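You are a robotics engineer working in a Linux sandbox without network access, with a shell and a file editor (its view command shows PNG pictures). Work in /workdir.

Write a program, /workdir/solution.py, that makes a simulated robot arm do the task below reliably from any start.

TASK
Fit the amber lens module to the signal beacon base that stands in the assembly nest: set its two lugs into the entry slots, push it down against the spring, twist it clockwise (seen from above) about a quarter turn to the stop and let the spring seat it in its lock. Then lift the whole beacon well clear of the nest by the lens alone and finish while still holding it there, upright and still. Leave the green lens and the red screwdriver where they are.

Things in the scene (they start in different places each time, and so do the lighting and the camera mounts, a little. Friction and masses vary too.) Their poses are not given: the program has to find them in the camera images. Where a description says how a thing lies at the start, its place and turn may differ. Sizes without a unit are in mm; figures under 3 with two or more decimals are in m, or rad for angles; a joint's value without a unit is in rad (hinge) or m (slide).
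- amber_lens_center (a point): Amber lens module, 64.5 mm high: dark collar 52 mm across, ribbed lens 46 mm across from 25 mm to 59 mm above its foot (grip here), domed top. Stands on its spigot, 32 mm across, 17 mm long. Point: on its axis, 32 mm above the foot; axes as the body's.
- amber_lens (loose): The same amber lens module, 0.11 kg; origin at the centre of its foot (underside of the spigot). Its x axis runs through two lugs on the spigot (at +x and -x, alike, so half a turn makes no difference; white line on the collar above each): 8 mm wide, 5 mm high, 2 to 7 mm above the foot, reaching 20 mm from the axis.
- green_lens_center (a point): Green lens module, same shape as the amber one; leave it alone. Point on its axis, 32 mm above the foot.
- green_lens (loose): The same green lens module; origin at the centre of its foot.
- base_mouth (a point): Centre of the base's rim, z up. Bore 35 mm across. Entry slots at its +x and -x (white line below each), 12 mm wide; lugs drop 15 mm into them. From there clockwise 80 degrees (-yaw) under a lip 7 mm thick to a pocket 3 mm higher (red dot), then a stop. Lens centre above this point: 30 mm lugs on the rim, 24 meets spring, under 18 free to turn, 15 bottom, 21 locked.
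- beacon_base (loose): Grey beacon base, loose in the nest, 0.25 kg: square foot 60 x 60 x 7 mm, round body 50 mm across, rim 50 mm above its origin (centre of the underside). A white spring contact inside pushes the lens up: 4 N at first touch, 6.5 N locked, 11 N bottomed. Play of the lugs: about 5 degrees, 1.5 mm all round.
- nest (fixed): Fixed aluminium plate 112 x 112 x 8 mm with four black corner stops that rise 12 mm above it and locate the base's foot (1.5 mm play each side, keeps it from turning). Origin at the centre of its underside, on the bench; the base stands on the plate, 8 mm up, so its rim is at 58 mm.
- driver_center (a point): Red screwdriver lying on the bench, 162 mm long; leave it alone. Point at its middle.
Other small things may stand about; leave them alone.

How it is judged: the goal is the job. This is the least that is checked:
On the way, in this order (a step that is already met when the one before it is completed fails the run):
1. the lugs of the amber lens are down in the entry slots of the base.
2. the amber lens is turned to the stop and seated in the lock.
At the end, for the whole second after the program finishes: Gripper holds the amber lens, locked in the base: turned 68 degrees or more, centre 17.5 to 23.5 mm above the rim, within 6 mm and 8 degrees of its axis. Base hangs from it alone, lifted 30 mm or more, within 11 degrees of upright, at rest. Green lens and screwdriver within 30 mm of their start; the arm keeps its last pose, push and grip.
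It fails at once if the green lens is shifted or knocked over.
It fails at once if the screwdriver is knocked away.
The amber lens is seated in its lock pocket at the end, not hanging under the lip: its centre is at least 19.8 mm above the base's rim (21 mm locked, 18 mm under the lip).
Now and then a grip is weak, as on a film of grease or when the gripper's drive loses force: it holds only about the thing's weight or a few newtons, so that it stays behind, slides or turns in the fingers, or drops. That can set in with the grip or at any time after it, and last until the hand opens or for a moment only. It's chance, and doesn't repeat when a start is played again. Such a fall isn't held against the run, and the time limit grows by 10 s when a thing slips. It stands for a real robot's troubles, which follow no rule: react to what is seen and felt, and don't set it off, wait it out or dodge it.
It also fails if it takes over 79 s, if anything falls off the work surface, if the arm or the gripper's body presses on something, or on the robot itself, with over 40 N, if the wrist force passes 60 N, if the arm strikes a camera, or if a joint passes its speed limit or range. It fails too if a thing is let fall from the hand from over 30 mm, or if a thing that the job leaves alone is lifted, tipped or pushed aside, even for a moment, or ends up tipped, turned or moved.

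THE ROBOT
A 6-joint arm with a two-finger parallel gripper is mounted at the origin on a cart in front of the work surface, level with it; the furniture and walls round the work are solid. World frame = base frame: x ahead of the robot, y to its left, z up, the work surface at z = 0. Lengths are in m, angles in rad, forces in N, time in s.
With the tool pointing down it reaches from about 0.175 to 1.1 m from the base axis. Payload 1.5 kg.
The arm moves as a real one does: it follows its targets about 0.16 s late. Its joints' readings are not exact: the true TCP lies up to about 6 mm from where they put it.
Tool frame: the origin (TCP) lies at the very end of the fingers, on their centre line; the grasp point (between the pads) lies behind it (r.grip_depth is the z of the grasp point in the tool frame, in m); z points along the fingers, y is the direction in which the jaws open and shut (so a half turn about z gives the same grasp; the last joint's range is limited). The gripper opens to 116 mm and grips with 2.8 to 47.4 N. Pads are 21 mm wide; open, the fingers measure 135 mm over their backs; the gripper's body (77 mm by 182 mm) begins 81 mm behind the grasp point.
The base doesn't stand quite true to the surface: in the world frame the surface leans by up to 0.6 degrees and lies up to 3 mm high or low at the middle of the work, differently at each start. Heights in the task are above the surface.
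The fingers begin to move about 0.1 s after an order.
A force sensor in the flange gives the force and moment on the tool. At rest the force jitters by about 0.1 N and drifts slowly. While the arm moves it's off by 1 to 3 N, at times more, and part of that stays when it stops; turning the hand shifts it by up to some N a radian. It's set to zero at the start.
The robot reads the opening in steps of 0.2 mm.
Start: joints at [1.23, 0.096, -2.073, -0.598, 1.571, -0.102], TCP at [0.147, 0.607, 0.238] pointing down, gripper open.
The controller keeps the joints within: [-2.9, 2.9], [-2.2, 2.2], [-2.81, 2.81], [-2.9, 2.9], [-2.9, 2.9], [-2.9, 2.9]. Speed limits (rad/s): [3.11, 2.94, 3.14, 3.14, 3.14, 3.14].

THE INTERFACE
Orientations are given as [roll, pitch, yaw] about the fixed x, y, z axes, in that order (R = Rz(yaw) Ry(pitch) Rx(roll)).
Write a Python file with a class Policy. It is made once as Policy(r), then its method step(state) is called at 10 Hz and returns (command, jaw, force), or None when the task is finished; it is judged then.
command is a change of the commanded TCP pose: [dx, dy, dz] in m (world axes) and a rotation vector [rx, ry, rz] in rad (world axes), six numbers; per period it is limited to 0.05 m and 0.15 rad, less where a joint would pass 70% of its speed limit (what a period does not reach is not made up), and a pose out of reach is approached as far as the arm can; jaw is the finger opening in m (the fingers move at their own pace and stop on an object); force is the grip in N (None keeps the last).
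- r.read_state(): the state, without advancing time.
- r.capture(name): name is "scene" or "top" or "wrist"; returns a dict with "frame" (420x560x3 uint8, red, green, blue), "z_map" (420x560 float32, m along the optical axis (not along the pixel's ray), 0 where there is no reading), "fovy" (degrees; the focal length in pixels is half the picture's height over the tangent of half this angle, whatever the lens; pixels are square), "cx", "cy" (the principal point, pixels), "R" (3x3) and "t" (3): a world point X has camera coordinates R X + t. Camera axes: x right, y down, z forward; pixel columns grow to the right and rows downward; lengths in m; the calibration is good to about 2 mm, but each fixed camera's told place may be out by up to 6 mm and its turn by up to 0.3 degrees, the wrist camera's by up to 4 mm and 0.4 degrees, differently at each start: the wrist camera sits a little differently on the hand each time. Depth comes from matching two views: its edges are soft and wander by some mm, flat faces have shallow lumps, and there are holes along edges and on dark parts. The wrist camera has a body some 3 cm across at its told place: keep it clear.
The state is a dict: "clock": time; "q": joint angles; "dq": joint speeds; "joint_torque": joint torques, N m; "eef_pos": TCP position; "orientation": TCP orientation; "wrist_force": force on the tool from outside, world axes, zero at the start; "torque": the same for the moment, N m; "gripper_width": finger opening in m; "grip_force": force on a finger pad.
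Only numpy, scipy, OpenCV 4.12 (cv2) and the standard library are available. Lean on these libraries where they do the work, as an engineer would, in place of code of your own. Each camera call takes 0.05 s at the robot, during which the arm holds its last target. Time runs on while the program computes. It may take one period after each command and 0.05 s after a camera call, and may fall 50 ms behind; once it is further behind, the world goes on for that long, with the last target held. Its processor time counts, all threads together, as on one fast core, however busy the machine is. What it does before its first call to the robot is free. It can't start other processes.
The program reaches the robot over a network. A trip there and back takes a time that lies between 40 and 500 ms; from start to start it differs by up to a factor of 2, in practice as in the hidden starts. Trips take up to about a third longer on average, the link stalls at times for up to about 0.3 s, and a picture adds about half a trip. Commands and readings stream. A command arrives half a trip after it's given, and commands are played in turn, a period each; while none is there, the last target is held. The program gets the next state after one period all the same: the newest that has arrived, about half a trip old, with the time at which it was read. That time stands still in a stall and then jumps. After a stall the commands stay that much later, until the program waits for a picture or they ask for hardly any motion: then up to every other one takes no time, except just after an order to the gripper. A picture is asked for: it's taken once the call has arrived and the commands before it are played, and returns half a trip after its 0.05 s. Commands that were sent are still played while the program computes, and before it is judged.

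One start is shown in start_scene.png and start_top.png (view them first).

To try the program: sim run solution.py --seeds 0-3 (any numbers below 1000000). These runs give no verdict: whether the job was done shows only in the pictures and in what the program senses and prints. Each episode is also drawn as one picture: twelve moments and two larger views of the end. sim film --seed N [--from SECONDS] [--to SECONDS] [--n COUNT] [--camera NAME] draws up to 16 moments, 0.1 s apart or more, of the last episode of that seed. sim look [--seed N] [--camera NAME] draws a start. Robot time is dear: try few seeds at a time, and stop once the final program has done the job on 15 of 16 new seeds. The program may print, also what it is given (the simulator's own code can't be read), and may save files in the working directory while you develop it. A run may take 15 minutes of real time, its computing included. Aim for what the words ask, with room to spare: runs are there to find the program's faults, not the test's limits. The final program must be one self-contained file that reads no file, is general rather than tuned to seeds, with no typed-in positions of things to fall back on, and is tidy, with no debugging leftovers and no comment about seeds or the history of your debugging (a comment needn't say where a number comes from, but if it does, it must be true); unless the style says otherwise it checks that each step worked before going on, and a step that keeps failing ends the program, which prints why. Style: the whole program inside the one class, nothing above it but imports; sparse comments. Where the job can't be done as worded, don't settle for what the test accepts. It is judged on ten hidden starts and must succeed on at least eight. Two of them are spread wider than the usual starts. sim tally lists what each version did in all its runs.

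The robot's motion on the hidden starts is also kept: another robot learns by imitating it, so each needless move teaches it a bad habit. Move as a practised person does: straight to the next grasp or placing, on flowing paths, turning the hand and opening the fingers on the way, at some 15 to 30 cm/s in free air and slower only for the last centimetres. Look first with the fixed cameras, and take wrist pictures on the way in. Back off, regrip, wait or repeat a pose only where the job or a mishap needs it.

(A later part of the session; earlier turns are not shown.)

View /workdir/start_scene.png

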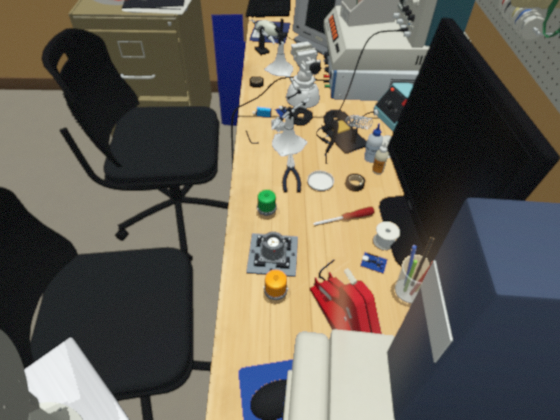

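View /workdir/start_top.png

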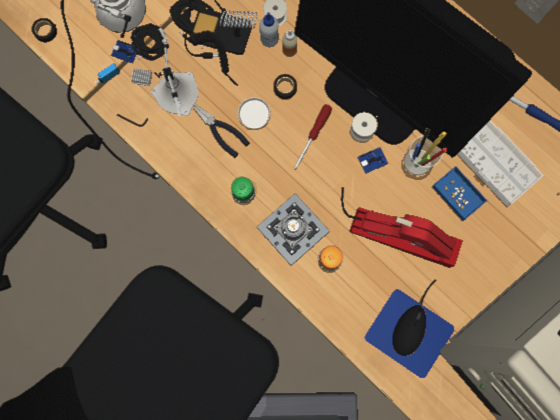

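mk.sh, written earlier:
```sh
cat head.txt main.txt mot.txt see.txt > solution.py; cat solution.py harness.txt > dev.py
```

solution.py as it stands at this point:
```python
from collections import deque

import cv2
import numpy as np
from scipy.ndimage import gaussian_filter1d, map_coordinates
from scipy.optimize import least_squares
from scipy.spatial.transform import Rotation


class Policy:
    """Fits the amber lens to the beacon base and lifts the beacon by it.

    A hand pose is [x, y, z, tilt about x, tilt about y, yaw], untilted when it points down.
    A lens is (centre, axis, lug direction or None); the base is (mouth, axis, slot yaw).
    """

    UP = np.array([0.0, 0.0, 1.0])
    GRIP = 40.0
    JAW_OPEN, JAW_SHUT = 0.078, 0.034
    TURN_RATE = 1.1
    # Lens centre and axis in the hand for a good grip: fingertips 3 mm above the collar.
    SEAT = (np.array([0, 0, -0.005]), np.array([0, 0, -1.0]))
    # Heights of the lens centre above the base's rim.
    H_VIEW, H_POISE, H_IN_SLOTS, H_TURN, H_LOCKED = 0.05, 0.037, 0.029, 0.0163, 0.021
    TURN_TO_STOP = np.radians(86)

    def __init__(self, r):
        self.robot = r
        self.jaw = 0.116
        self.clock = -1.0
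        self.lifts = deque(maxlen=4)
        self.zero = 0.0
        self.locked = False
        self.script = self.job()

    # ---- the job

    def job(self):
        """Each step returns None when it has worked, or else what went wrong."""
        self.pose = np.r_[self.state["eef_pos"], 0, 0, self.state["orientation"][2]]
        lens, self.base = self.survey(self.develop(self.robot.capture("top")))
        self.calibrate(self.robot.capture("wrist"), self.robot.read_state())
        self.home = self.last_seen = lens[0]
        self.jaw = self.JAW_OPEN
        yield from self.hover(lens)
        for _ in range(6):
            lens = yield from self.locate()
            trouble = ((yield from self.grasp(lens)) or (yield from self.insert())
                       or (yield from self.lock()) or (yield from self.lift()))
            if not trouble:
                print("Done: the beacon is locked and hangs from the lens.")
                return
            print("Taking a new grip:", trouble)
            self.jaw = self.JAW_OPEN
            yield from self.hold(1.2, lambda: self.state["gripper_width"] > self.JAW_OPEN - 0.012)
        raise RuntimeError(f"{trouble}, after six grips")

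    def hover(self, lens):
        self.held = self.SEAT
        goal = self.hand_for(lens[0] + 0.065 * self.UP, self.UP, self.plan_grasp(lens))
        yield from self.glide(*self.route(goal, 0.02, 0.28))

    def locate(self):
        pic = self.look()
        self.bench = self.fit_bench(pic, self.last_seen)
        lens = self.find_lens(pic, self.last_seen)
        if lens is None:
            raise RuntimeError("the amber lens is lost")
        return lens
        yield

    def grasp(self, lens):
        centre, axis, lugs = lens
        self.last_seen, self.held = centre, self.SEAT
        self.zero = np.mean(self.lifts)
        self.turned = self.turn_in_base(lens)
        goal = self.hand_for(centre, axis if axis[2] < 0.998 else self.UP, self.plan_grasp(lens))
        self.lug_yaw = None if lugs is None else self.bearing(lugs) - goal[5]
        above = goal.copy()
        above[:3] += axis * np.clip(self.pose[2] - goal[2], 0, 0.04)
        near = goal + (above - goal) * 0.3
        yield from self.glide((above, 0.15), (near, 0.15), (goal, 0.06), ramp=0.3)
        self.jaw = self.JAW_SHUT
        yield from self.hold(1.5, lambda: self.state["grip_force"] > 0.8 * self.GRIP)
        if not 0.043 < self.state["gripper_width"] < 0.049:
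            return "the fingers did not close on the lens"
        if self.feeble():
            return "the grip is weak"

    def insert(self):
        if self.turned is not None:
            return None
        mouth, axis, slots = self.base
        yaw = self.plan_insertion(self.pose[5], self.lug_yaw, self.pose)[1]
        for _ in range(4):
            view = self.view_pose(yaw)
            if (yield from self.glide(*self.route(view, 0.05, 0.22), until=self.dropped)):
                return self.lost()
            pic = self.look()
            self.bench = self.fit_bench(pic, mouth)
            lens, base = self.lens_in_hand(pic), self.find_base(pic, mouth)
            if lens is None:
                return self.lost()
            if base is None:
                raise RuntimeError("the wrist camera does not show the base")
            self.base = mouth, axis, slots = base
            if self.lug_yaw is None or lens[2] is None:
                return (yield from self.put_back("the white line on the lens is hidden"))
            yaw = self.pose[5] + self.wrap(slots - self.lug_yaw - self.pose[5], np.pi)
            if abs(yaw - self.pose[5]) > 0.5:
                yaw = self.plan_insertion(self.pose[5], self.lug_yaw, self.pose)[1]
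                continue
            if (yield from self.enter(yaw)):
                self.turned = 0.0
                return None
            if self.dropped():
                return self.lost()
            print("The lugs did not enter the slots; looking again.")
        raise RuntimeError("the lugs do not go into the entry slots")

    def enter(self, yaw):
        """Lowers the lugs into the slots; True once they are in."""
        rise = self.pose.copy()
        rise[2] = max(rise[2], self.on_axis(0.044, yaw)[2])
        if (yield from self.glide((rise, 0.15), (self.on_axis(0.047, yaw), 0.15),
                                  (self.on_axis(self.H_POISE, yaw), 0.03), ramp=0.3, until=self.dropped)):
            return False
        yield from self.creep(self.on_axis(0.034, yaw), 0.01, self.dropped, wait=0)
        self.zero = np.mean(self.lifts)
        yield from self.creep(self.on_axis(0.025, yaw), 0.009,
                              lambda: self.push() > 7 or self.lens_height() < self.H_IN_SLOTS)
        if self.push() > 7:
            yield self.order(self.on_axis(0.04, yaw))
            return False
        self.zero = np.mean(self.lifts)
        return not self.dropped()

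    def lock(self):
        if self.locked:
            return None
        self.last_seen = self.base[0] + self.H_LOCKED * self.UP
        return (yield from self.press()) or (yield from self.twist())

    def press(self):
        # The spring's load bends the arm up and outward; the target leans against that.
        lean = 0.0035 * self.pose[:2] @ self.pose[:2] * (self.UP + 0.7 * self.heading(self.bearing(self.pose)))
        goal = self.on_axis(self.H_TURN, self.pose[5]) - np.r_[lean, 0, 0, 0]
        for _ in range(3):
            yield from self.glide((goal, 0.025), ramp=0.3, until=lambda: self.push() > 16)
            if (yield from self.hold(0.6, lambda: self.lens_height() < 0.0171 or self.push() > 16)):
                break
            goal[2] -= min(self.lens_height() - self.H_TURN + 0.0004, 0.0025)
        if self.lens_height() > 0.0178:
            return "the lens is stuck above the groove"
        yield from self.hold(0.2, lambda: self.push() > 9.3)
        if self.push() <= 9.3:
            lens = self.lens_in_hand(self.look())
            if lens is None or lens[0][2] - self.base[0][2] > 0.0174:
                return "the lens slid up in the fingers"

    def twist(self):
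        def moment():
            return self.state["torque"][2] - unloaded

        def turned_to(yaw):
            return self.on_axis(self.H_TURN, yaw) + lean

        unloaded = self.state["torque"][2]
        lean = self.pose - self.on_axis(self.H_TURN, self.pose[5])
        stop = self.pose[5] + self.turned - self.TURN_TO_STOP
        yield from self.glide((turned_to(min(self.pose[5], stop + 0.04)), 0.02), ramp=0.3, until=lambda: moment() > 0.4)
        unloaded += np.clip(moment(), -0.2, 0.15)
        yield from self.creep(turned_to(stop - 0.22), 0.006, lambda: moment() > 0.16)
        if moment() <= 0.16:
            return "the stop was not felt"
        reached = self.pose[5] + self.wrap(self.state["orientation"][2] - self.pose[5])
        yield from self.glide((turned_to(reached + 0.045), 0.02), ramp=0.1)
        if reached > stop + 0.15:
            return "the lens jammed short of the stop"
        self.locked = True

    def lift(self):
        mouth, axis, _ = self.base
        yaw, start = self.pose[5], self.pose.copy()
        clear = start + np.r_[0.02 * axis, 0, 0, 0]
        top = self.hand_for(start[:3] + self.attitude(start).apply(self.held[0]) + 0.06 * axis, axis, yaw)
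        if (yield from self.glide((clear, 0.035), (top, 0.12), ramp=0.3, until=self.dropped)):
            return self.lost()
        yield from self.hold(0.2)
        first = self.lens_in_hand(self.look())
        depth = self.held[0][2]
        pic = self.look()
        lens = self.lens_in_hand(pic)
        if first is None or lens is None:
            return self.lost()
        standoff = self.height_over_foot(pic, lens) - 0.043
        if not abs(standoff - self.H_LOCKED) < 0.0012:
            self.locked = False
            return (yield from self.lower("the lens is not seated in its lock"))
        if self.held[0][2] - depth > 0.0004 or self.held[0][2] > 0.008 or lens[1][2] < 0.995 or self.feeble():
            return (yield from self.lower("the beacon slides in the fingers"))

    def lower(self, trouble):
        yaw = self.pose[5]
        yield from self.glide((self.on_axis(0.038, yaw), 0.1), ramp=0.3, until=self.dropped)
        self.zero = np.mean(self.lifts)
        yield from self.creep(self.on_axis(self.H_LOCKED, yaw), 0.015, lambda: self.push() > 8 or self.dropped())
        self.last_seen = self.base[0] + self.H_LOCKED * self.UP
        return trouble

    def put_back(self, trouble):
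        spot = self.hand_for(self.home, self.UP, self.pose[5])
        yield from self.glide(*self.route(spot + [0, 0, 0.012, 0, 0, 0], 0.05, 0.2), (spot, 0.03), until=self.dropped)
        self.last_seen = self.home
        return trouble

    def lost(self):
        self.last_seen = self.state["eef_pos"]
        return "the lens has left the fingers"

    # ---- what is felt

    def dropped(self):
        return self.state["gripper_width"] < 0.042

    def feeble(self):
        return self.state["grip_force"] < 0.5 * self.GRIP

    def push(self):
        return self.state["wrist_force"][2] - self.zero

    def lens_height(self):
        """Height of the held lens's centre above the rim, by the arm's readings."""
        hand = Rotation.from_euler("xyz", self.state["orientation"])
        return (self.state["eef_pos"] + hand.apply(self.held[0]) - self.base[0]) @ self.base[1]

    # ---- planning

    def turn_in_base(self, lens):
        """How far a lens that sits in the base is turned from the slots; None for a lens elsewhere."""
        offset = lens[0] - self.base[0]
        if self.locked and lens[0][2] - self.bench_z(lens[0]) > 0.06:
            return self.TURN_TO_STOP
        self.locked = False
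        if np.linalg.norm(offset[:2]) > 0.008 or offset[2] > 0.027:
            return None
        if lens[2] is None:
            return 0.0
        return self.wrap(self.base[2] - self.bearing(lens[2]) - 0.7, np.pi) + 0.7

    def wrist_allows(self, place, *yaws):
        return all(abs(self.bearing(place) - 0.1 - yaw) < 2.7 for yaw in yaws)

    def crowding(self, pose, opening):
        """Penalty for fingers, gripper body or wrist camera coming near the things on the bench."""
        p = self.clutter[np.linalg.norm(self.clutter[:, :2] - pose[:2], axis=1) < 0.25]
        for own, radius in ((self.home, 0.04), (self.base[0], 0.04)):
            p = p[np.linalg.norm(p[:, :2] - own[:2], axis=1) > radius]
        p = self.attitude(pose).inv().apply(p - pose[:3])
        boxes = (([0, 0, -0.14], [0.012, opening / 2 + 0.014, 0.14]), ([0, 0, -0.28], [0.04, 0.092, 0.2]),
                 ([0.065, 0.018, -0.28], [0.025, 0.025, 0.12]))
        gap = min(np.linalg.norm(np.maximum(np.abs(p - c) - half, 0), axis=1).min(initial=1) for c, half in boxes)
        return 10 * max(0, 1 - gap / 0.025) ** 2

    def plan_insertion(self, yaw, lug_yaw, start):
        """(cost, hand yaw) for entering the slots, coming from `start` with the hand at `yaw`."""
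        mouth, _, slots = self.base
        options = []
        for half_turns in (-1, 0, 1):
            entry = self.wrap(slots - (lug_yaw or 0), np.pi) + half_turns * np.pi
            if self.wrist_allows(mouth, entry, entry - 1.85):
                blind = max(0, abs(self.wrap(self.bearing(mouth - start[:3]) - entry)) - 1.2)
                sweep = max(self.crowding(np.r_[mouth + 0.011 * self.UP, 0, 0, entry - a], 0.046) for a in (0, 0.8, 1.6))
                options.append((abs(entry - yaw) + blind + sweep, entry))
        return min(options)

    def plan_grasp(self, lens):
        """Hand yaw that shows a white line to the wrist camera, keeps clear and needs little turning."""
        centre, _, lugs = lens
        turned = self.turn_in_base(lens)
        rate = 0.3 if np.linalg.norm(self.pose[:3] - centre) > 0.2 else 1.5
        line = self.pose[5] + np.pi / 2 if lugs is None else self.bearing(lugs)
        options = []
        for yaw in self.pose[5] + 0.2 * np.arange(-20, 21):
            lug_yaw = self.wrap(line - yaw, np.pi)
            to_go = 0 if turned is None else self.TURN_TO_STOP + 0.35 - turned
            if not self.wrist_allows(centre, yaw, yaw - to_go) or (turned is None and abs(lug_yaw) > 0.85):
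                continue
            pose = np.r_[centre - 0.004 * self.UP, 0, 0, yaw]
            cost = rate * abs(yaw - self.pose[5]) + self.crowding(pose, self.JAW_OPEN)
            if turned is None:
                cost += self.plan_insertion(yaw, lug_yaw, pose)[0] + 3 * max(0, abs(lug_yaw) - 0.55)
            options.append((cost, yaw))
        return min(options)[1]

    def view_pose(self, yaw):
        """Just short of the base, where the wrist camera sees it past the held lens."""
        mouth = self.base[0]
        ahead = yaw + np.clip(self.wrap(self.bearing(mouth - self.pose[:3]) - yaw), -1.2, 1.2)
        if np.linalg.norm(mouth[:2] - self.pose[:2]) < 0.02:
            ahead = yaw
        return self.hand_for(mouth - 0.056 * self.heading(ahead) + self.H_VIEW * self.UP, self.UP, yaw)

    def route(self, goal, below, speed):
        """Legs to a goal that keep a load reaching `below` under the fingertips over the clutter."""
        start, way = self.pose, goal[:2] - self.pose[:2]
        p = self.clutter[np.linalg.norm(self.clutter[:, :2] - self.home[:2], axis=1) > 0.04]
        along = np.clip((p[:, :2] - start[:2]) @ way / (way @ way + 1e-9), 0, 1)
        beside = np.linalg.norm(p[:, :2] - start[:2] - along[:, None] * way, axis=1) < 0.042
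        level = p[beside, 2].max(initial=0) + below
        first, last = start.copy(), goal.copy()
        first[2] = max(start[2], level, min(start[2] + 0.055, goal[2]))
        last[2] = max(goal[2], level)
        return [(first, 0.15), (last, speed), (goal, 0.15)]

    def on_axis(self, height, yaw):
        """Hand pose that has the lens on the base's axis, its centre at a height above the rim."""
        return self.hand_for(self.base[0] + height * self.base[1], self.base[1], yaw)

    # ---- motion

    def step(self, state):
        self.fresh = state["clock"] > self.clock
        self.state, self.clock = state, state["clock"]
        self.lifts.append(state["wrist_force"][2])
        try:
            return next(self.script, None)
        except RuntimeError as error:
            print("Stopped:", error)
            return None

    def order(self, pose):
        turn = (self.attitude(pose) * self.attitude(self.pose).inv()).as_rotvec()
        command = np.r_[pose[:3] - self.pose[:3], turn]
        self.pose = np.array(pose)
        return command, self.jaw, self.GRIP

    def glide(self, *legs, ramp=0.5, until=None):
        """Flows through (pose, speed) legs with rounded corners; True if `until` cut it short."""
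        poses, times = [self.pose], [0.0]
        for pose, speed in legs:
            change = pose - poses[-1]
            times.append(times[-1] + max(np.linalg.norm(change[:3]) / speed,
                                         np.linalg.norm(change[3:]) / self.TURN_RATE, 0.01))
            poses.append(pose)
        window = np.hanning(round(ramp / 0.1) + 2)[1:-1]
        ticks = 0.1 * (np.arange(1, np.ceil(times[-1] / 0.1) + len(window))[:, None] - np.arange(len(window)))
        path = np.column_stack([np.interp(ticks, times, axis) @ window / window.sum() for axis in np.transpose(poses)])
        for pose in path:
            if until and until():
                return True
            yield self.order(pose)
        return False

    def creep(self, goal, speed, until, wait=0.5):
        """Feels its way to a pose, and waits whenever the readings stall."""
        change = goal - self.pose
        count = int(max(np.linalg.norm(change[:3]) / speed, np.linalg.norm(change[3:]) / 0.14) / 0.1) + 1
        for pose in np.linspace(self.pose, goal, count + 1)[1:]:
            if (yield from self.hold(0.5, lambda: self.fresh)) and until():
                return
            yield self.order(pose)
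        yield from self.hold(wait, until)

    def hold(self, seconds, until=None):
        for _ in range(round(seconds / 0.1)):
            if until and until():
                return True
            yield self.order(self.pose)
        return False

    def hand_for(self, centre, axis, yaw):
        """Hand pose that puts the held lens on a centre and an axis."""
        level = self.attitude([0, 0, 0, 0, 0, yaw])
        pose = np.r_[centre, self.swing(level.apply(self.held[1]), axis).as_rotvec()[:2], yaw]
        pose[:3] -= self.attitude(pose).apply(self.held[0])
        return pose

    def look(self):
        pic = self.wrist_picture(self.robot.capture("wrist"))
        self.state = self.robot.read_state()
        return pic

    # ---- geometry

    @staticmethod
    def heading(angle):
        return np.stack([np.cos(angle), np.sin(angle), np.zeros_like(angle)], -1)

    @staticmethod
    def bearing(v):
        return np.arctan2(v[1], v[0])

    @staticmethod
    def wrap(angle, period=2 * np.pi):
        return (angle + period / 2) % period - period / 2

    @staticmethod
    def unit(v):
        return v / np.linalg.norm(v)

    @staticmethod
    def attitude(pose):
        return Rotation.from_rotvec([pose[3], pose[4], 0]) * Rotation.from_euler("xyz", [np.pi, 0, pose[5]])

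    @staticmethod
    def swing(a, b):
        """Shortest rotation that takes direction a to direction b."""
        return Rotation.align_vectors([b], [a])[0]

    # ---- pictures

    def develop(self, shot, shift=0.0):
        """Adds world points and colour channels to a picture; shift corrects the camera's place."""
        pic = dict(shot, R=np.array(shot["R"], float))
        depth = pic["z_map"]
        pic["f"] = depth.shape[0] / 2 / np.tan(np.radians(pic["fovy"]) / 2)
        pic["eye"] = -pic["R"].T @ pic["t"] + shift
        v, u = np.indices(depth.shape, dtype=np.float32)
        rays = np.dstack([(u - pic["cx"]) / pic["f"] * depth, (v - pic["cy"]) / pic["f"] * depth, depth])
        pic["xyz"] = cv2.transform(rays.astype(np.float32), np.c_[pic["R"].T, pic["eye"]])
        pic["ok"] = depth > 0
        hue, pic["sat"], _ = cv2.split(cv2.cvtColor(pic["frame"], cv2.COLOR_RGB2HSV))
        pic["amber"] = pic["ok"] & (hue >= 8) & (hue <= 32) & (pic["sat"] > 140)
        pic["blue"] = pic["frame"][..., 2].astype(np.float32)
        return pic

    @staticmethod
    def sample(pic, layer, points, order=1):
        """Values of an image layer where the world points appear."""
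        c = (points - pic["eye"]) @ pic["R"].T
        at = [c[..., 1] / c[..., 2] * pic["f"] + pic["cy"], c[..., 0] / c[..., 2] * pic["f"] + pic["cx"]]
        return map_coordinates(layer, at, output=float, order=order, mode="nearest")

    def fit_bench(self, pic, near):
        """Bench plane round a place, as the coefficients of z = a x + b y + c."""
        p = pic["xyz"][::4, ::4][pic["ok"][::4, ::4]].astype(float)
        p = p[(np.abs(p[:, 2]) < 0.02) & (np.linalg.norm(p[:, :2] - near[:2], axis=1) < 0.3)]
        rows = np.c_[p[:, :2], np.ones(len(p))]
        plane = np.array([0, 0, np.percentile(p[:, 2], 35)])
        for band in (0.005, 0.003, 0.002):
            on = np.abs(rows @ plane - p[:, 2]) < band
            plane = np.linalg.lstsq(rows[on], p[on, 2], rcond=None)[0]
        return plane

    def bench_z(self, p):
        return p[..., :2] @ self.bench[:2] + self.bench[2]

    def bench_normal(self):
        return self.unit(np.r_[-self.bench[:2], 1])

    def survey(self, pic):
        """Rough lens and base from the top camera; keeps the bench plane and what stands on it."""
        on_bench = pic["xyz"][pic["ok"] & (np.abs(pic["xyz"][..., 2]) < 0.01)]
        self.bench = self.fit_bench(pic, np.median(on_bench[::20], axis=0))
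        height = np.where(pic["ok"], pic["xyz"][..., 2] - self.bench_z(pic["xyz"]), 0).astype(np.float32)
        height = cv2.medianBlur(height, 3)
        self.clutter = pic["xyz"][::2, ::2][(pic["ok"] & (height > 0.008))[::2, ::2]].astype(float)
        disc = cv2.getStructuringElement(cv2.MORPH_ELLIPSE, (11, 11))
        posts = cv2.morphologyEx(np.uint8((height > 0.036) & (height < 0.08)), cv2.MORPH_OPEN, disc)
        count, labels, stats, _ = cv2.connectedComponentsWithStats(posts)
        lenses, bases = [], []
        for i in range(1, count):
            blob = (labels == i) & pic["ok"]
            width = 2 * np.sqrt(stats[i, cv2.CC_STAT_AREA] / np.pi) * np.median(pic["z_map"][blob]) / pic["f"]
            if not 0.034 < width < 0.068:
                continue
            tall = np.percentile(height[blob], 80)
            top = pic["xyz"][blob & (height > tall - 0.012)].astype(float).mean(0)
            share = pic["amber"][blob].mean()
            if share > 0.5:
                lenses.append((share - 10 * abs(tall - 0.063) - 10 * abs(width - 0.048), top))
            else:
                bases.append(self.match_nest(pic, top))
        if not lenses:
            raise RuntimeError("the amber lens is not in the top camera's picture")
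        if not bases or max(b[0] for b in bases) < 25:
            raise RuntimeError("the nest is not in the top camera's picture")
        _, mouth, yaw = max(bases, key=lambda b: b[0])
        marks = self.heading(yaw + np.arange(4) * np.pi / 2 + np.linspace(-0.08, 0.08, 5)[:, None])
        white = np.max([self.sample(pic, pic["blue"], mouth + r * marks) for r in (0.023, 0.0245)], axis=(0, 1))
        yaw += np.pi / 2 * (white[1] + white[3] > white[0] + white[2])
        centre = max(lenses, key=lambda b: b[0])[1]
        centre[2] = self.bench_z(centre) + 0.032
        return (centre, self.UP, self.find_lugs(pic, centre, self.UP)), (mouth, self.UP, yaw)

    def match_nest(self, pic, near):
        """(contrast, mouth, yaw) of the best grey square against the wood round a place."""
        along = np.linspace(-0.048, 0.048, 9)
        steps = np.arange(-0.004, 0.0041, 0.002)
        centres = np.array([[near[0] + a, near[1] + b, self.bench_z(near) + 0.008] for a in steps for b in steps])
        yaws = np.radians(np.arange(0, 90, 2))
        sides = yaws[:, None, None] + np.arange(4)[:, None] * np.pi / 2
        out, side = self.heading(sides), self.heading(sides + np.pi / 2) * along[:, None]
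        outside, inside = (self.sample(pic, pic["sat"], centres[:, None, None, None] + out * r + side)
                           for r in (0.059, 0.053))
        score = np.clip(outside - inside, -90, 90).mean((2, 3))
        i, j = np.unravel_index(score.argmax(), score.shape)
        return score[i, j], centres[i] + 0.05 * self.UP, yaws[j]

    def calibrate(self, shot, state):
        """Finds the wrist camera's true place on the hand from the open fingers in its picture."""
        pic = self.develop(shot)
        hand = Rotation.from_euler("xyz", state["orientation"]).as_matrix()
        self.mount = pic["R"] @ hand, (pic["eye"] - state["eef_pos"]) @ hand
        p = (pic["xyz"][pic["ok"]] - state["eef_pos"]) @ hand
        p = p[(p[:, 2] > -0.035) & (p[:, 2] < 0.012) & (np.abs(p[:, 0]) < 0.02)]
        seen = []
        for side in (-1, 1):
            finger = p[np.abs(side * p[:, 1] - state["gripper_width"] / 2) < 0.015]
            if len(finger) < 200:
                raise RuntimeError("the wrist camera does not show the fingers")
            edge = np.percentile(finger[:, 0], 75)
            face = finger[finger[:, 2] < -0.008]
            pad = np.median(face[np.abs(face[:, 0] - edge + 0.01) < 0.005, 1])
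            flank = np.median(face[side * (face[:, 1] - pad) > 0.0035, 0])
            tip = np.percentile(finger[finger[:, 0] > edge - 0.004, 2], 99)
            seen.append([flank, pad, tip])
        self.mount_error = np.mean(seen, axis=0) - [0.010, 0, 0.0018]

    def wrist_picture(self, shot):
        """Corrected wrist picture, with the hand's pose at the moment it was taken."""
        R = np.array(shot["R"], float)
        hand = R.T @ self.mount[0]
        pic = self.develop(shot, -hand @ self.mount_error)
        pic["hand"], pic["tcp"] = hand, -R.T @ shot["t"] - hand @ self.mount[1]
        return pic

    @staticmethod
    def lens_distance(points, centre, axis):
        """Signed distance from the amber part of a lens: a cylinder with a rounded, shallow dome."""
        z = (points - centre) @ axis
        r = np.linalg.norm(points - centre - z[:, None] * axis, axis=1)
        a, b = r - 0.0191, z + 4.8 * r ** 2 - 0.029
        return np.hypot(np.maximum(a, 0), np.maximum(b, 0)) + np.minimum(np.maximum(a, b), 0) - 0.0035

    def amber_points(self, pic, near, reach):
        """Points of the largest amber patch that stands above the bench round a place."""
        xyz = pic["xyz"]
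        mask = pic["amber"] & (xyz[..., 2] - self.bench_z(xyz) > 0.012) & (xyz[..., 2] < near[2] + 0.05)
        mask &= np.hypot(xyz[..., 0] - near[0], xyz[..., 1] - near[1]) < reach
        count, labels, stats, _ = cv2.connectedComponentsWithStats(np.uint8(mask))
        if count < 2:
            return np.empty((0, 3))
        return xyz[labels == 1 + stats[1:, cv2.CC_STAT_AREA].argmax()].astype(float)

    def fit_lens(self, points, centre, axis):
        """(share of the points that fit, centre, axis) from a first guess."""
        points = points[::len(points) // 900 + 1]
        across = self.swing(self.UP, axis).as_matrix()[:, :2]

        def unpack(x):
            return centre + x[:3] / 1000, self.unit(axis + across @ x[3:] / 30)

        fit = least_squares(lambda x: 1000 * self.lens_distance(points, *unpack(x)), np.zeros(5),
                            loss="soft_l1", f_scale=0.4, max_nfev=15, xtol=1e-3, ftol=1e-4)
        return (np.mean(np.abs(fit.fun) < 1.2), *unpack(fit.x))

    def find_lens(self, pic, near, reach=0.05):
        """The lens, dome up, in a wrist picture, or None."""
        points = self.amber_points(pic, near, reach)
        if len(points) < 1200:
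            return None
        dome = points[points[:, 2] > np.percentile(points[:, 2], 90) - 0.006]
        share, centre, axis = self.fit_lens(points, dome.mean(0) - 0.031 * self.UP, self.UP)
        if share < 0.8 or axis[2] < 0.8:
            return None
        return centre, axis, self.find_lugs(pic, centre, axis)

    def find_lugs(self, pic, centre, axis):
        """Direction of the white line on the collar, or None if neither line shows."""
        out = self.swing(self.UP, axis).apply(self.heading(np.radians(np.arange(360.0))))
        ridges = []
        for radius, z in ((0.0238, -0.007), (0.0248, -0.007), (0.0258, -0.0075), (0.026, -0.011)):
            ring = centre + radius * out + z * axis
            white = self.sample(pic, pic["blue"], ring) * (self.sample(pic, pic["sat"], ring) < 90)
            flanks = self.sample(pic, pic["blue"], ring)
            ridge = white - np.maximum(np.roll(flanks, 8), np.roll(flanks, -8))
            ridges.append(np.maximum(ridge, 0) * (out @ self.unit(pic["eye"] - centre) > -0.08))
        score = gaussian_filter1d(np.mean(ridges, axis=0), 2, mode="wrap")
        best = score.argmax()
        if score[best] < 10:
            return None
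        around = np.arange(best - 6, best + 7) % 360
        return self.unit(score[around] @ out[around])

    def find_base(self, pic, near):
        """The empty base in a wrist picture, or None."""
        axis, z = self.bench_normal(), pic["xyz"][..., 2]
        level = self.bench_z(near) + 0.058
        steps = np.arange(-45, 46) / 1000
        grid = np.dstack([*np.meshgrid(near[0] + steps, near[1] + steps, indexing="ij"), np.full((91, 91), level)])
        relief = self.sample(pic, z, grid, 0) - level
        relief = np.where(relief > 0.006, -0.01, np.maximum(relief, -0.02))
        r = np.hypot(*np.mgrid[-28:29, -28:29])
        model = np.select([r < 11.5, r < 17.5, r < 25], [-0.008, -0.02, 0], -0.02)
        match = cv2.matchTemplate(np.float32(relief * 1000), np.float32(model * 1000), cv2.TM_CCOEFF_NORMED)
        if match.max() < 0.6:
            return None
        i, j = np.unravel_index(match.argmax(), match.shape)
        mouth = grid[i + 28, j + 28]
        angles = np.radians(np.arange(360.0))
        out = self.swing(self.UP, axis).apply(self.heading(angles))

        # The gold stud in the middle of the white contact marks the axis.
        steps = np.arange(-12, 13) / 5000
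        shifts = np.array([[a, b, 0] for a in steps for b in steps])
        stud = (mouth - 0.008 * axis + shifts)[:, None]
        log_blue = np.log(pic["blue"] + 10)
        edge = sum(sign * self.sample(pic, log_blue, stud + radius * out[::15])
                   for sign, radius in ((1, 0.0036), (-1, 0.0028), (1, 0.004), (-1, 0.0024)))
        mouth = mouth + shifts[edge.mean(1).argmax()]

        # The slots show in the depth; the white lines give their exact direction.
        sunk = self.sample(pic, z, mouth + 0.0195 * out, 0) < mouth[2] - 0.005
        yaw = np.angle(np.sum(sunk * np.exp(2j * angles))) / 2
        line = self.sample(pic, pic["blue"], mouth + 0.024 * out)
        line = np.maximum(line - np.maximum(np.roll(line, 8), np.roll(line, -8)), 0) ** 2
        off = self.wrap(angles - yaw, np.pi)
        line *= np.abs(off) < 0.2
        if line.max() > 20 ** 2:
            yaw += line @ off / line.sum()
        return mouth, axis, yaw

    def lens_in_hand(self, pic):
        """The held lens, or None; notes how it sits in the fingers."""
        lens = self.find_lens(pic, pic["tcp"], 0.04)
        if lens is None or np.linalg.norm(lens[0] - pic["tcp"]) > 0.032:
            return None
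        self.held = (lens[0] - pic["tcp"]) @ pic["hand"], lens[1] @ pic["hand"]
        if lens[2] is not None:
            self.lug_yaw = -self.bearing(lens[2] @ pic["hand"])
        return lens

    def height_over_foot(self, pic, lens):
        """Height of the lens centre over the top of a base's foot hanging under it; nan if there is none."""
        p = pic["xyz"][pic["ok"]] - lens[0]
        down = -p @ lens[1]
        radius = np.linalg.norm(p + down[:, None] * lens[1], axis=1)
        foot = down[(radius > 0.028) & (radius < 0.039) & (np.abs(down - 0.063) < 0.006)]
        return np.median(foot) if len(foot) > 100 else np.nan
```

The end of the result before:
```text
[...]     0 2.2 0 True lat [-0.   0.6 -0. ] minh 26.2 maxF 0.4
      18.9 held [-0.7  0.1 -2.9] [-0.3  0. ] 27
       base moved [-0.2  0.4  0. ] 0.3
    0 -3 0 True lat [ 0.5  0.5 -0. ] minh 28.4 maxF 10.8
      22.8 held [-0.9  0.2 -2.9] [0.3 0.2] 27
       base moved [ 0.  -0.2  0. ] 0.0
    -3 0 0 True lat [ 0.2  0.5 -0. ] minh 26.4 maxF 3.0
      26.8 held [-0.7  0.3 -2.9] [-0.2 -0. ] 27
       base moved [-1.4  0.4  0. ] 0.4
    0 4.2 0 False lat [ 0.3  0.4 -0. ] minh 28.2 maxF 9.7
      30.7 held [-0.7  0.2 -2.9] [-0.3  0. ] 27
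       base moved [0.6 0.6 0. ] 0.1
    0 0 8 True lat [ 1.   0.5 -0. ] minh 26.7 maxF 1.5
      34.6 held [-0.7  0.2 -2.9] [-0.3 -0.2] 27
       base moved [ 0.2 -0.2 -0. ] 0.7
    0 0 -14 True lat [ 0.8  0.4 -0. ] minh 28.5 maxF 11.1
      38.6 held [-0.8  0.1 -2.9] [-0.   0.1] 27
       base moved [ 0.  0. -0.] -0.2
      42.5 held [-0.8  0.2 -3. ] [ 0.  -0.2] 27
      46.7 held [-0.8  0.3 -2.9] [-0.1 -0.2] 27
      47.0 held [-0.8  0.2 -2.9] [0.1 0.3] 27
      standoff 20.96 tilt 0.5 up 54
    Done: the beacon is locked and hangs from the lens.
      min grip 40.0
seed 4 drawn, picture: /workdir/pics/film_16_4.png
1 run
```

```bash
cd /workdir; cat > main.txt <<'E'
    GRIP = 40.0
    JAW_OPEN, JAW_SHUT = 0.078, 0.034
    # Heights of the lens centre above the base's rim.
    H_VIEW, H_POISE, H_IN_SLOTS, H_TURN, H_LOCKED = 0.05, 0.036, 0.0272, 0.0162, 0.021
    TURN_TO_STOP = np.radians(86)

    def __init__(self, r):
        self.robot = r
        self.jaw = 0.116
        self.clock = -1.0
        self.recent_fz = deque(maxlen=4)
        # Lens centre and axis in the hand for a good grip: fingertips just above the collar.
        self.seat = (np.array([0, 0, -0.005]), np.array([0, 0, -1.0]))
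        self.locked = False
        self.script = self.job()

    def step(self, state):
        self.fresh = state["clock"] > self.clock
        self.state, self.clock = state, state["clock"]
        self.recent_fz.append(state["wrist_force"][2])
        try:
            return next(self.script, None)
        except RuntimeError as error:
            print("Stopped:", error)
            return None

    # ---- the job; a step returns None when it has worked, or else what went wrong

    def job(self):
        self.pose = np.r_[self.state["eef_pos"], 0, 0, self.state["orientation"][2]]
        lens, self.base = self.survey(self.develop(self.robot.capture("top")))
        self.calibrate(self.robot.capture("wrist"), self.robot.read_state())
        self.home = lens[0]
        self.jaw = self.JAW_OPEN
        yield from self.hover(lens)
        for _ in range(7):
            lens = yield from self.locate()
            if self.toppled(lens):
                trouble = yield from self.stand_up(lens)
                if not trouble:
                    continue
            else:
                trouble = ((yield from self.grasp(lens)) or (yield from self.insert())
                           or (yield from self.lock()) or (yield from self.lift()))
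                if not trouble:
                    print("Done: the beacon is locked and hangs from its lens.")
                    return
            print("Taking a new grip:", trouble)
            yield from self.release()
        raise RuntimeError("seven grips did not get the job done")

    def hover(self, lens):
        self.last_seen, self.held = lens[0], self.seat
        yaw = self.pose[5] if self.toppled(lens) else self.plan_grasp(lens)
        yield from self.glide(*self.route(self.hand_for(lens[0] + 0.065 * self.UP, self.UP, yaw), 0.025, 0.28))

    def locate(self):
        """Gets the lens, at rest, under the hand and in a wrist picture."""
        earlier = None
        for _ in range(8):
            pic = self.look()
            self.bench = self.fit_bench(pic, self.last_seen)
            lens = self.find_lens(pic, self.last_seen, 0.15) or self.find_toppled(pic, self.last_seen, 0.15)
            if lens is None:
                yield from self.search(pic)
            elif np.linalg.norm(lens[0][:2] - self.pose[:2]) > 0.022:
                yield from self.hover(lens)
            elif lens[1][2] > 0.999 or (earlier and np.linalg.norm(lens[0] - earlier[0]) < 0.0015):
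                return lens
            earlier = lens
        raise RuntimeError("the amber lens cannot be found at rest")

    def search(self, pic):
        """Moves over the amber patch that some camera shows, or else up for a wider view."""
        for name in ("wrist", "scene", "top"):
            view = pic if name == "wrist" else self.develop(self.robot.capture(name))
            points = self.amber_points(view, self.last_seen, 0.22)
            if len(points) > 0.0005 * (view["f"] / np.linalg.norm(view["eye"] - self.last_seen)) ** 2:
                self.last_seen = points.mean(0)
                break
        goal = np.r_[self.last_seen[:2], min(max(self.pose[2], self.last_seen[2] + 0.06) + 0.03, 0.22), 0, 0, self.pose[5]]
        yield from self.glide(*self.route(goal, 0.025, 0.2))

    def grasp(self, lens):
        centre, axis, lugs = lens
        self.last_seen, self.held = centre, self.seat
        self.turned = self.turn_in_base(lens)
        self.locked = self.locked and self.turned is not None and centre[2] - self.base[0][2] > 0.0198 or self.astray(lens)
        goal = self.hand_for(centre, axis if axis[2] < 0.999 else self.UP, self.plan_grasp(lens))
        self.lug_yaw = None if lugs is None else self.bearing(lugs) - goal[5]
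        return (yield from self.close_on(goal, axis))

    def close_on(self, goal, way_out):
        above = goal + np.r_[way_out * np.clip(self.pose[2] - goal[2], 0, 0.042), 0, 0, 0]
        self.tare()
        if (yield from self.glide((above, 0.15), (0.7 * goal + 0.3 * above, 0.13), (goal, 0.06), ramp=0.3,
                                  until=lambda: self.push() > 10)):
            yield from self.glide((above, 0.15), ramp=0.1)
            return "the fingers ran into something"
        self.jaw = self.JAW_SHUT
        yield from self.hold(1.5, lambda: self.state["grip_force"] > 0.8 * self.GRIP)
        if 0.049 <= self.state["gripper_width"] < 0.054:
            self.seat = (self.seat[0] + [0, 0, 0.002], self.seat[1])
            return "the fingers closed on the collar"
        if not 0.043 < self.state["gripper_width"] < 0.049:
            return "the fingers did not close on the lens"
        if self.feeble():
            return "the grip is weak"

    def insert(self):
        if self.turned is not None:
            return None
        yaw = self.plan_insertion(self.pose[5], self.lug_yaw, self.pose)[1]
        for attempt in range(4):
            if (yield from self.glide(*self.route(self.view_pose(yaw), 0.05, 0.22), until=self.dropped)):
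                return self.lost()
            pic = self.look()
            self.bench = self.fit_bench(pic, self.base[0])
            lens, base = self.lens_in_hand(pic), self.find_base(pic, self.base[0])
            if self.dropped():
                return self.lost()
            if lens is None or (lens[2] is None and (attempt or self.lug_yaw is None)):
                return (yield from self.set_down(self.home, "the lens's pose in the fingers cannot be seen"))
            if base is None:
                print("The wrist camera does not show the base; looking again.")
                continue
            self.base = base
            yaw = self.plan_insertion(self.pose[5], self.lug_yaw, self.pose)[1]
            if abs(yaw - self.pose[5]) > 0.6:
                continue
            if (yield from self.enter(yaw)):
                self.turned, self.last_seen = 0.0, self.base[0] + self.H_LOCKED * self.UP
                return "the grip has slipped or weakened" if self.feeble() or self.held[0][2] > 0.004 else None
            if self.dropped():
                return self.lost()
            print("The lugs did not enter the slots; looking again.")
        return (yield from self.set_down(self.home, "the lugs do not go into the entry slots"))

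    def enter(self, yaw):
        """Lowers the lugs into the slots; True once they are in."""
        rise = self.pose.copy()
        rise[2] = max(rise[2], self.on_axis(0.044, yaw)[2])
        if (yield from self.glide((rise, 0.15), (self.on_axis(0.046, yaw), 0.15),
                                  (self.on_axis(self.H_POISE, yaw), 0.04), ramp=0.3, until=self.dropped)):
            return False
        yield from self.creep(self.on_axis(0.033, yaw), 0.012, self.dropped, wait=0)
        self.tare()
        yield from self.creep(self.on_axis(0.0225, yaw), 0.012,
                              lambda: self.push() > 7 or self.lens_height() < self.H_IN_SLOTS)
        if self.lens_height() >= self.H_IN_SLOTS:
            yield from self.glide((self.on_axis(0.042, yaw), 0.1), ramp=0.1)
            return False
        return not self.dropped()

    def lock(self):
        if self.locked:
            return None
        return (yield from self.press()) or (yield from self.twist())

    def press(self):
        # The spring's load bends the arm up and outward; the target leans against that.
        lean = 0.004 * self.pose[:2] @ self.pose[:2] * (self.UP + 0.7 * self.heading(self.bearing(self.pose)))
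        goal = self.on_axis(self.H_TURN, self.pose[5]) - np.r_[lean, 0, 0, 0]
        for _ in range(3):
            yield from self.glide((goal, 0.025), ramp=0.3, until=lambda: self.push() > 16)
            if (yield from self.hold(0.6, lambda: self.lens_height() < 0.0171 or self.push() > 16)):
                break
            goal[2] -= min(self.lens_height() - self.H_TURN + 0.0004, 0.0025)
        if self.lens_height() > 0.0178:
            return "the lens is stuck above the groove"
        if self.feeble():
            return "the grip has weakened"
        if not (yield from self.hold(0.2, lambda: self.push() > 8.5)):
            lens = self.lens_in_hand(self.look())
            if lens is None or lens[0][2] - self.base[0][2] > 0.0174:
                return "the lens slid up in the fingers"

    def twist(self):
        def moment():
            return self.state["torque"][2] - unloaded

        def turned_to(yaw):
            return self.on_axis(self.H_TURN, yaw) + lean

        unloaded = self.state["torque"][2]
        lean = self.pose - self.on_axis(self.H_TURN, self.pose[5])
        stop = self.pose[5] + self.turned - self.TURN_TO_STOP
        yield from self.glide((turned_to(min(self.pose[5], stop + 0.04)), 0.02), ramp=0.3, until=lambda: moment() > 0.4)
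        unloaded += np.clip(moment(), -0.2, 0.15)
        yield from self.creep(turned_to(stop - 0.22), 0.006, lambda: moment() > 0.16)
        if moment() <= 0.16:
            return "the stop was not felt"
        reached = self.pose[5] + self.wrap(self.state["orientation"][2] - self.pose[5])
        yield from self.glide((turned_to(reached + 0.045), 0.02), ramp=0.1)
        if reached > stop + 0.17:
            return "the lens jammed short of the stop"
        self.locked = True

    def lift(self):
        """Lets the spring seat the lens, lifts the beacon and checks how it hangs."""
        stand, up, depth = self.last_seen, self.bench_normal(), self.held[0][2]
        if self.feeble():
            return "the grip has weakened"
        clear = self.pose + np.r_[0.02 * up, 0, 0, 0]
        top = self.hand_for(stand + 0.055 * up, up, self.pose[5])
        if (yield from self.glide((clear, 0.035), (top, 0.12), ramp=0.3, until=self.dropped)):
            return self.lost()
        yield from self.hold(0.2)
        for _ in range(2):
            pic = self.look()
            lens = self.lens_in_hand(pic)
            if self.dropped():
                return self.lost()
            if lens is None or self.feeble() or self.held[0][2] > 0.008 or lens[1][2] < 0.995:
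                break
            if not abs(self.height_over_foot(pic, lens) - 0.043 - self.H_LOCKED) < 0.001:
                self.locked = False
                return (yield from self.set_down(stand, "the lens is not seated in its lock"))
            if abs(self.held[0][2] - depth) < 0.0004:
                return None
            depth = self.held[0][2]
        return (yield from self.set_down(stand, "the beacon slides in the fingers"))

    # ---- mishaps

    def release(self):
        self.jaw = self.JAW_OPEN
        yield from self.hold(1.2, lambda: self.state["gripper_width"] > self.JAW_OPEN - 0.012)

    def lost(self):
        self.last_seen = self.state["eef_pos"] - 0.02 * self.UP
        return "the lens has left the fingers"

    def set_down(self, place, trouble=None, yaw=None):
        """Stands the load with the lens centre at a place, and hands on the trouble that led to it."""
        goal = self.hand_for(place, self.bench_normal(), self.pose[5] if yaw is None else yaw)
        above = goal + [0, 0, 0.016, 0, 0, 0]
        legs = [(above, 0.1)]
        if np.linalg.norm(goal[:2] - self.pose[:2]) > 0.02 or yaw is not None:
            legs = self.route(goal + [0, 0, 0.04, 0, 0, 0], 0.06 + 0.04 * self.locked, 0.2) + legs
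        if (yield from self.glide(*legs, ramp=0.3, until=self.dropped)):
            return self.lost()
        self.tare()
        yield from self.creep(goal - [0, 0, 0.002, 0, 0, 0], 0.02, lambda: self.push() > 7 or self.dropped())
        self.last_seen = place
        return trouble

    def stand_up(self, lens):
        """Takes a fallen lens with the hand leaning one way and stands it up with the hand leaning the other."""
        print("The lens has fallen over; standing it up.")
        centre, axis, _ = lens
        self.last_seen = centre
        place = np.r_[self.home[:2], self.bench_z(self.home) + (0.071 if self.locked else 0.032)]
        options = []
        for half_turns in (-1, 0, 1):
            yaw = self.wrap(self.bearing(axis), np.pi) + half_turns * np.pi
            side = np.sign(axis @ self.heading(yaw))
            for slant in np.radians([35, 45, 55]):
                lens_axis = np.array([side * np.sin(slant), 0, -np.cos(slant)])
                self.held = (np.array([0, 0, -0.0115]) - 0.013 * lens_axis, lens_axis)
                pick = self.hand_for(centre, axis, yaw)
                cost = abs(yaw - self.pose[5]) + self.crowding(pick, self.JAW_OPEN) + 2 * abs(slant - np.pi / 4)
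                options += [(cost + abs(end - yaw) + self.crowding(self.hand_for(place, self.UP, end), self.JAW_OPEN),
                             pick, self.held, end) for end in yaw + 0.5 * np.arange(-4, 5)
                            if self.wrist_allows(centre, yaw, end, reach=2.3)]
        _, pick, self.held, end = min(options, key=lambda option: option[0])
        yield from self.glide((pick + [0, 0, 0.06, 0, 0, 0], 0.15))
        trouble = yield from self.close_on(pick, self.UP)
        if not trouble:
            yield from self.glide((pick + [0, 0, 0.06 + 0.04 * self.locked, 0, 0, 0], 0.15), ramp=0.3)
            trouble = yield from self.set_down(place, yaw=end)
        yield from self.release()
        clear = self.pose + [0, 0, 0.06, 0, 0, 0]
        yield from self.glide((clear, 0.15), (clear * [1, 1, 1, 0, 0, 1], 0.15))
        return trouble

    # ---- what is felt

    def dropped(self):
        return self.state["gripper_width"] < 0.042

    def feeble(self):
        return self.state["grip_force"] < 0.5 * self.GRIP

    def tare(self):
        self.zero = np.mean(self.recent_fz)

    def push(self):
        return self.state["wrist_force"][2] - self.zero

    def lens_height(self):
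        """Height of the held lens's centre above the rim, by the arm's readings."""
        hand = Rotation.from_euler("xyz", self.state["orientation"])
        return (self.state["eef_pos"] + hand.apply(self.held[0]) - self.base[0]) @ self.base[1]

    # ---- planning

    @staticmethod
    def toppled(lens):
        return lens[1][2] < 0.8

    def in_nest(self, lens):
        offset = lens[0] - self.base[0]
        return np.linalg.norm(offset[:2]) < 0.006 and offset[2] < 0.027 and lens[1][2] > 0.995

    def astray(self, lens):
        """Whether the lens stands on a locked beacon that is out of its place in the nest."""
        return self.locked and not self.in_nest(lens) and lens[0][2] - self.bench_z(lens[0]) > 0.06

    def turn_in_base(self, lens):
        """How far a lens that sits in the base is turned from the slots; None for a lens elsewhere."""
        if self.astray(lens):
            return self.TURN_TO_STOP
        if not self.in_nest(lens):
            return None
        if lens[2] is None:
            return self.TURN_TO_STOP * (0.0198 < lens[0][2] - self.base[0][2] < 0.0225)
        return self.wrap(self.base[2] - self.bearing(lens[2]) - 0.7, np.pi) + 0.7

    def wrist_allows(self, place, *yaws, reach=2.7):
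        return all(abs(self.bearing(place) - 0.1 - yaw) < reach for yaw in yaws)

    def crowding(self, pose, opening):
        """Penalty for fingers, gripper body or wrist camera coming near the things on the bench."""
        p = self.clutter[np.linalg.norm(self.clutter[:, :2] - pose[:2], axis=1) < 0.3]
        if np.linalg.norm(pose[:2] - self.base[0][:2]) < 0.01:
            p = p[np.linalg.norm(p[:, :2] - pose[:2], axis=1) > 0.04]
        p = self.attitude(pose).inv().apply(p - pose[:3])
        boxes = (([0, 0, -0.14], [0.012, opening / 2 + 0.014, 0.14]), ([0, 0, -0.28], [0.04, 0.092, 0.2]),
                 ([0.065, 0.018, -0.28], [0.025, 0.025, 0.12]))
        gap = min(np.linalg.norm(np.maximum(np.abs(p - c) - half, 0), axis=1).min(initial=1) for c, half in boxes)
        return 10 * max(0, 1 - gap / 0.025) ** 2

    def plan_insertion(self, yaw, lug_yaw, start):
        """(cost, hand yaw) for entering the slots, coming from `start` with the hand at `yaw`."""
        mouth, _, slots = self.base
        options = []
        for half_turns in (-1, 0, 1):
            entry = self.wrap(slots - (lug_yaw or 0), np.pi) + half_turns * np.pi
            if self.wrist_allows(mouth, entry, entry - 1.8):
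                blind = max(0, abs(self.wrap(self.bearing(mouth - start[:3]) - entry)) - 1.2)
                sweep = max(self.crowding(np.r_[mouth + 0.011 * self.UP, 0, 0, entry - a], 0.046) for a in (0, 0.8, 1.6))
                options.append((abs(entry - yaw) + blind + sweep, entry))
        return min(options)

    def plan_grasp(self, lens):
        """Hand yaw that shows a white line to the wrist camera, keeps clear and needs little turning."""
        centre, _, lugs = lens
        turned = self.turn_in_base(lens)
        far = np.linalg.norm(self.pose[:3] - centre) > 0.2
        line = self.pose[5] + np.pi / 2 if lugs is None else self.bearing(lugs)
        to_go = 0 if turned is None else self.TURN_TO_STOP + 0.3 - turned
        best = (np.inf, None)
        for turn in sorted(0.2 * np.arange(-20, 21), key=abs):
            yaw, cost = self.pose[5] + turn, abs(turn) * (0.4 if far else 1.5)
            lug_yaw = self.wrap(line - yaw, np.pi)
            if turned is None:
                cost += 4 * max(0, abs(lug_yaw) - (0.5 if far else 0.7))
            if cost < best[0] and self.wrist_allows(centre, yaw, yaw - to_go):
                pose = np.r_[centre - 0.004 * self.UP, 0, 0, yaw]
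                cost += self.crowding(pose, self.JAW_OPEN)
                if turned is None:
                    cost += self.plan_insertion(yaw, lug_yaw, pose)[0]
                best = min(best, (cost, yaw))
        return best[1]

    def view_pose(self, yaw):
        """Just short of the base, where the wrist camera sees it past the held lens."""
        mouth, ahead = self.base[0], yaw
        if np.linalg.norm(mouth[:2] - self.pose[:2]) > 0.07:
            ahead += np.clip(self.wrap(self.bearing(mouth - self.pose[:3]) - yaw), -1.2, 1.2)
        return self.hand_for(mouth - 0.056 * self.heading(ahead) + self.H_VIEW * self.UP, self.UP, yaw)

    def route(self, goal, headroom, speed):
        """Legs to a goal that keep the fingertips `headroom` above the things on the way."""
        start, way, p = self.pose, goal[:2] - self.pose[:2], self.clutter
        along = np.clip((p[:, :2] - start[:2]) @ way / (way @ way + 1e-9), 0, 1)
        beside = np.linalg.norm(p[:, :2] - start[:2] - along[:, None] * way, axis=1) < 0.04
        level = p[beside, 2].max(initial=0) + headroom
        first, last = start.copy(), goal.copy()
        first[2] = max(start[2], level, min(start[2] + 0.055, goal[2]))
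        last[2] = max(goal[2], level)
        return [(first, 0.15), (last, speed), (goal, 0.15)]

    def on_axis(self, height, yaw):
        """Hand pose that has the lens on the base's axis, its centre at a height above the rim."""
        return self.hand_for(self.base[0] + height * self.base[1], self.base[1], yaw)
E
python3 - <<'E'
exec(open('ed.py').read())
s=open('main.txt').read()
s=sub(s,"""        self.locked = self.locked and self.turned is not None and centre[2] - self.base[0][2] > 0.0198 or self.astray(lens)
""","""        if self.turned is None or (self.in_nest(lens) and not self.in_pocket(lens)):
            self.locked = False
""")
s=sub(s,"self.TURN_TO_STOP * (0.0198 < lens[0][2] - self.base[0][2] < 0.0225)","self.TURN_TO_STOP * self.in_pocket(lens)")
s=sub(s,"    def astray(","""    def in_pocket(self, lens):
        return abs(lens[0][2] - self.base[0][2] - self.H_LOCKED) < 0.0014

    def astray(""")
s=sub(s,"        self.home = lens[0]\n","        self.home = lens[0]\n        self.clutter = self.clutter[np.linalg.norm(self.clutter[:, :2] - self.home[:2], axis=1) > 0.042]\n")
open('main.txt','w').write(s)
s=open('mot.txt').read()
s=between(s,"    def step(","    def order(","")
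s=sub(s,"""np.linalg.norm(change[3:]) / self.TURN_RATE, 0.01))""","""np.hypot(np.linalg.norm(change[3:5]) / 0.7, change[5] / 1.1), 0.01))""")
s=sub(s,"        return False\n\n    def hand_for","        return bool(until and until())\n\n    def hand_for")
s=sub(s,"""            if (yield from self.hold(0.5, lambda: self.fresh)) and until():
""","""            yield from self.hold(0.5, lambda: self.fresh)
            if until():
""")
open('mot.txt','w').write(s)
s=open('see.txt').read()
s=sub(s,"def find_lens(self, pic, near, reach=0.05)","def find_lens(self, pic, near, reach)")
s=sub(s,"(xyz[..., 2] < near[2] + 0.05)","(xyz[..., 2] < near[2] + 0.09)")
s=sub(s,"    def find_lugs(",'''    def find_toppled(self, pic, near, reach):
        """The lens, on its side, in a wrist picture, or None."""
        points = self.amber_points(pic, near, reach)
        if len(points) < 1200:
            return None
        middle, fits = points.mean(0) - 0.016 * self.UP, []
        for axis in self.heading(np.arange(8) * np.pi / 4):
            fits.append(self.fit_lens(points[::3], middle - 0.01 * axis, axis))
        share, centre, axis = max(fits, key=lambda fit: fit[0])
        if share < 0.75:
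            return None

        # The dark collar tells the foot end from the dome end.
        p = pic["xyz"][pic["ok"] & ~pic["amber"]] - centre
        along = p @ axis
        along = along[np.abs(np.linalg.norm(p - along[:, None] * axis, axis=1) - 0.0255) < 0.0015]
        low, high = np.percentile((points - centre) @ axis, [1, 99])
        if abs(high - low - 0.038) > 0.006:
            return None
        if np.sum(np.abs(along - low + 0.004) < 0.004) > np.sum(np.abs(along - high - 0.004) < 0.004):
            return centre + (low + 0.007) * axis, axis, None
        return centre + (high - 0.007) * axis, -axis, None

    def find_lugs(''')
open('see.txt','w').write(s)
s=open('harness.txt').read()
s=sub(s,"    def step(s, st):","""    def enter(s, yaw):
        n = len(s.log); ok = yield from super().enter(yaw)
        if len(s.log) > n:
            l = min(s.log[n:], key=lambda l: abs(l[3] - .032)); print('  enter', ok, 'yaw %.0f' % np.degrees(yaw), 'lat', (l[4][:2] * 1000).round(1), 'base', s.base[0][:2].round(2), 'slots %.0f' % np.degrees(s.base[2]))
        return ok
    def twist(s):
        y = s.pose[5]; n = len(s.log); r = yield from super().twist(); L = s.log[n:]
        if L: print('  twist %.1f' % np.degrees(s.wrap(y - s.pose[5] + s.turned)), 'h %.1f..%.1f' % (min(l[3] for l in L) * 1000, max(l[3] for l in L) * 1000), 'lat', (L[-1][4][:2] * 1000).round(1), 'F %.0f' % max(l[1]['wrist_force'][2] - s.zero for l in L), 't %.1f' % (len(L) / 10))
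        return r
    def step(s, st):""")
open('harness.txt','w').write(s)
E
sh mk.sh; sim run dev.py --seeds 5-10
```

```text
seed 5: ran (18.37 s, 0.12 s of it while the program computed)
  peaks (forces smoothed over 0.04 s; joint_speed as a share of its limit): {'wrist_N': 11.35, 'joint_speed': 0.35}
  printed:
    tag 27091
      7.5 held [ 0.9  0.3 -3.4] [-0.  -0.2] -27
      enter True yaw 151 lat [0.2 0.3] base [0.55 0.04] slots -57
    Taking a new grip: the grip has slipped or weakened
      twist 84.3 h 16.8..17.1 lat [1.3 2.4] F 10 t 2.5
      16.6 held [-0.1  0.4 -4.2] [-0.1 -0.6] -28
      standoff 20.85 tilt 1.1 up 57
      16.9 held [-0.1  0.3 -4.3] [ 0.3 -0.3] -28
      standoff 20.68 tilt 0.5 up 57
    Done: the beacon is locked and hangs from its lens.
      min grip 15.4
seed 6: ran (16.32 s, 0.07 s of it while the program computed)
  peaks (forces smoothed over 0.04 s; joint_speed as a share of its limit): {'wrist_N': 9.39, 'joint_speed': 0.35}
  printed:
    tag 48823
      8.1 held [ 0.9  0.4 -3.2] [-0.1 -0.1] 55
      enter True yaw 74 lat [0.2 0.4] base [0.59 0.06] slots -51
      twist 79.1 h 17.1..17.3 lat [1.2 0.4] F 11 t 1.9
      14.9 held [ 0.9  0.3 -3.2] [ 0.  -0.2] 55
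      standoff 21.38 tilt 0.4 up 55
    Done: the beacon is locked and hangs from its lens.
      min grip 40.0
seed 7: ran (17.37 s)
  peaks (forces smoothed over 0.04 s; joint_speed as a share of its limit): {'wrist_N': 14.54, 'joint_speed': 0.35}
  printed:
    tag 32874
      8.0 held [ 0.9  0.3 -2.4] [-0.4 -0.3] 31
      enter True yaw 92 lat [0.8 0.3] base [ 0.68 -0.03] slots -57
      twist 85.3 h 16.6..17.1 lat [1.3 1.4] F 11 t 2.7
      15.9 held [ 0.9  0.3 -2.3] [-0.6 -0.2] 31
      standoff 21.36 tilt 1.1 up 55
    Done: the beacon is locked and hangs from its lens.
      min grip 40.0
seed 8: ran (21.32 s, 0.05 s of it while the program computed)
  peaks (forces smoothed over 0.04 s; joint_speed as a share of its limit): {'wrist_N': 11.21, 'joint_speed': 0.35}
  printed:
    tag 46700
    Taking a new grip: the lens has left the fingers
      12.2 held [-0.7  0.2 -3.2] [ 0.1 -0.1] -41
      enter True yaw 9 lat [1.1 0.4] base [0.59 0.07] slots -33
      twist 84.9 h 16.8..17.1 lat [0.8 1.3] F 11 t 2.6
      19.9 held [-0.7  0.2 -3.3] [ 0.3 -0.1] -41
      standoff 21.24 tilt 0.2 up 55
    Done: the beacon is locked and hangs from its lens.
      min grip 0.0
seed 9: ran (17.57 s, 0.11 s of it while the program computed)
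  peaks (forces smoothed over 0.04 s; joint_speed as a share of its limit): {'wrist_N': 13.19, 'joint_speed': 0.43}
  printed:
    tag 06084
      7.5 held [-0.6  0.2 -3. ] [-0.2 -0.1] -34
      enter True yaw 2 lat [0.8 0.4] base [0.68 0.01] slots -32
      twist 87.4 h 15.2..16.7 lat [0.7 0.6] F 12 t 2.9
      16.2 held [-0.5  0.3 -3. ] [-0.5 -0.5] -34
      standoff 21.33 tilt 0.5 up 55
    Done: the beacon is locked and hangs from its lens.
      min grip 40.0
seed 10: ran (20.59 s, 0.13 s of it while the program computed)
  peaks (forces smoothed over 0.04 s; joint_speed as a share of its limit): {'wrist_N': 10.76, 'joint_speed': 0.37}
  printed:
    tag 89869
      6.9 held [-0.3 -0.  -3.1] [0.2 0.6] -37
      enter True yaw -19 lat [0.6 0.3] base [0.62 0.04] slots -56
      twist 14.1 h 15.5..16.9 lat [-0.3  0.8] F 10 t 1.1
    Taking a new grip: the lens jammed short of the stop
      twist 88.3 h 16.1..16.5 lat [1.1 2.7] F 9 t 2.8
      18.8 held [ 0.4  0.  -5.8] [-0.1  0.4] -30
      standoff 21.02 tilt 0.6 up 53
      19.1 held [ 0.4  0.2 -5.8] [0.1 0.1] -30
      standoff 21.06 tilt 0.6 up 53
    Done: the beacon is locked and hangs from its lens.
      min grip 7.8
seed 5 drawn, picture: /workdir/pics/film_22_5.png
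seed 6 drawn, picture: /workdir/pics/film_22_6.png
seed 7 drawn, picture: /workdir/pics/film_22_7.png
seed 8 drawn, picture: /workdir/pics/film_22_8.png
seed 9 drawn, picture: /workdir/pics/film_22_9.png
seed 10 drawn, picture: /workdir/pics/film_22_10.png
6 run
```

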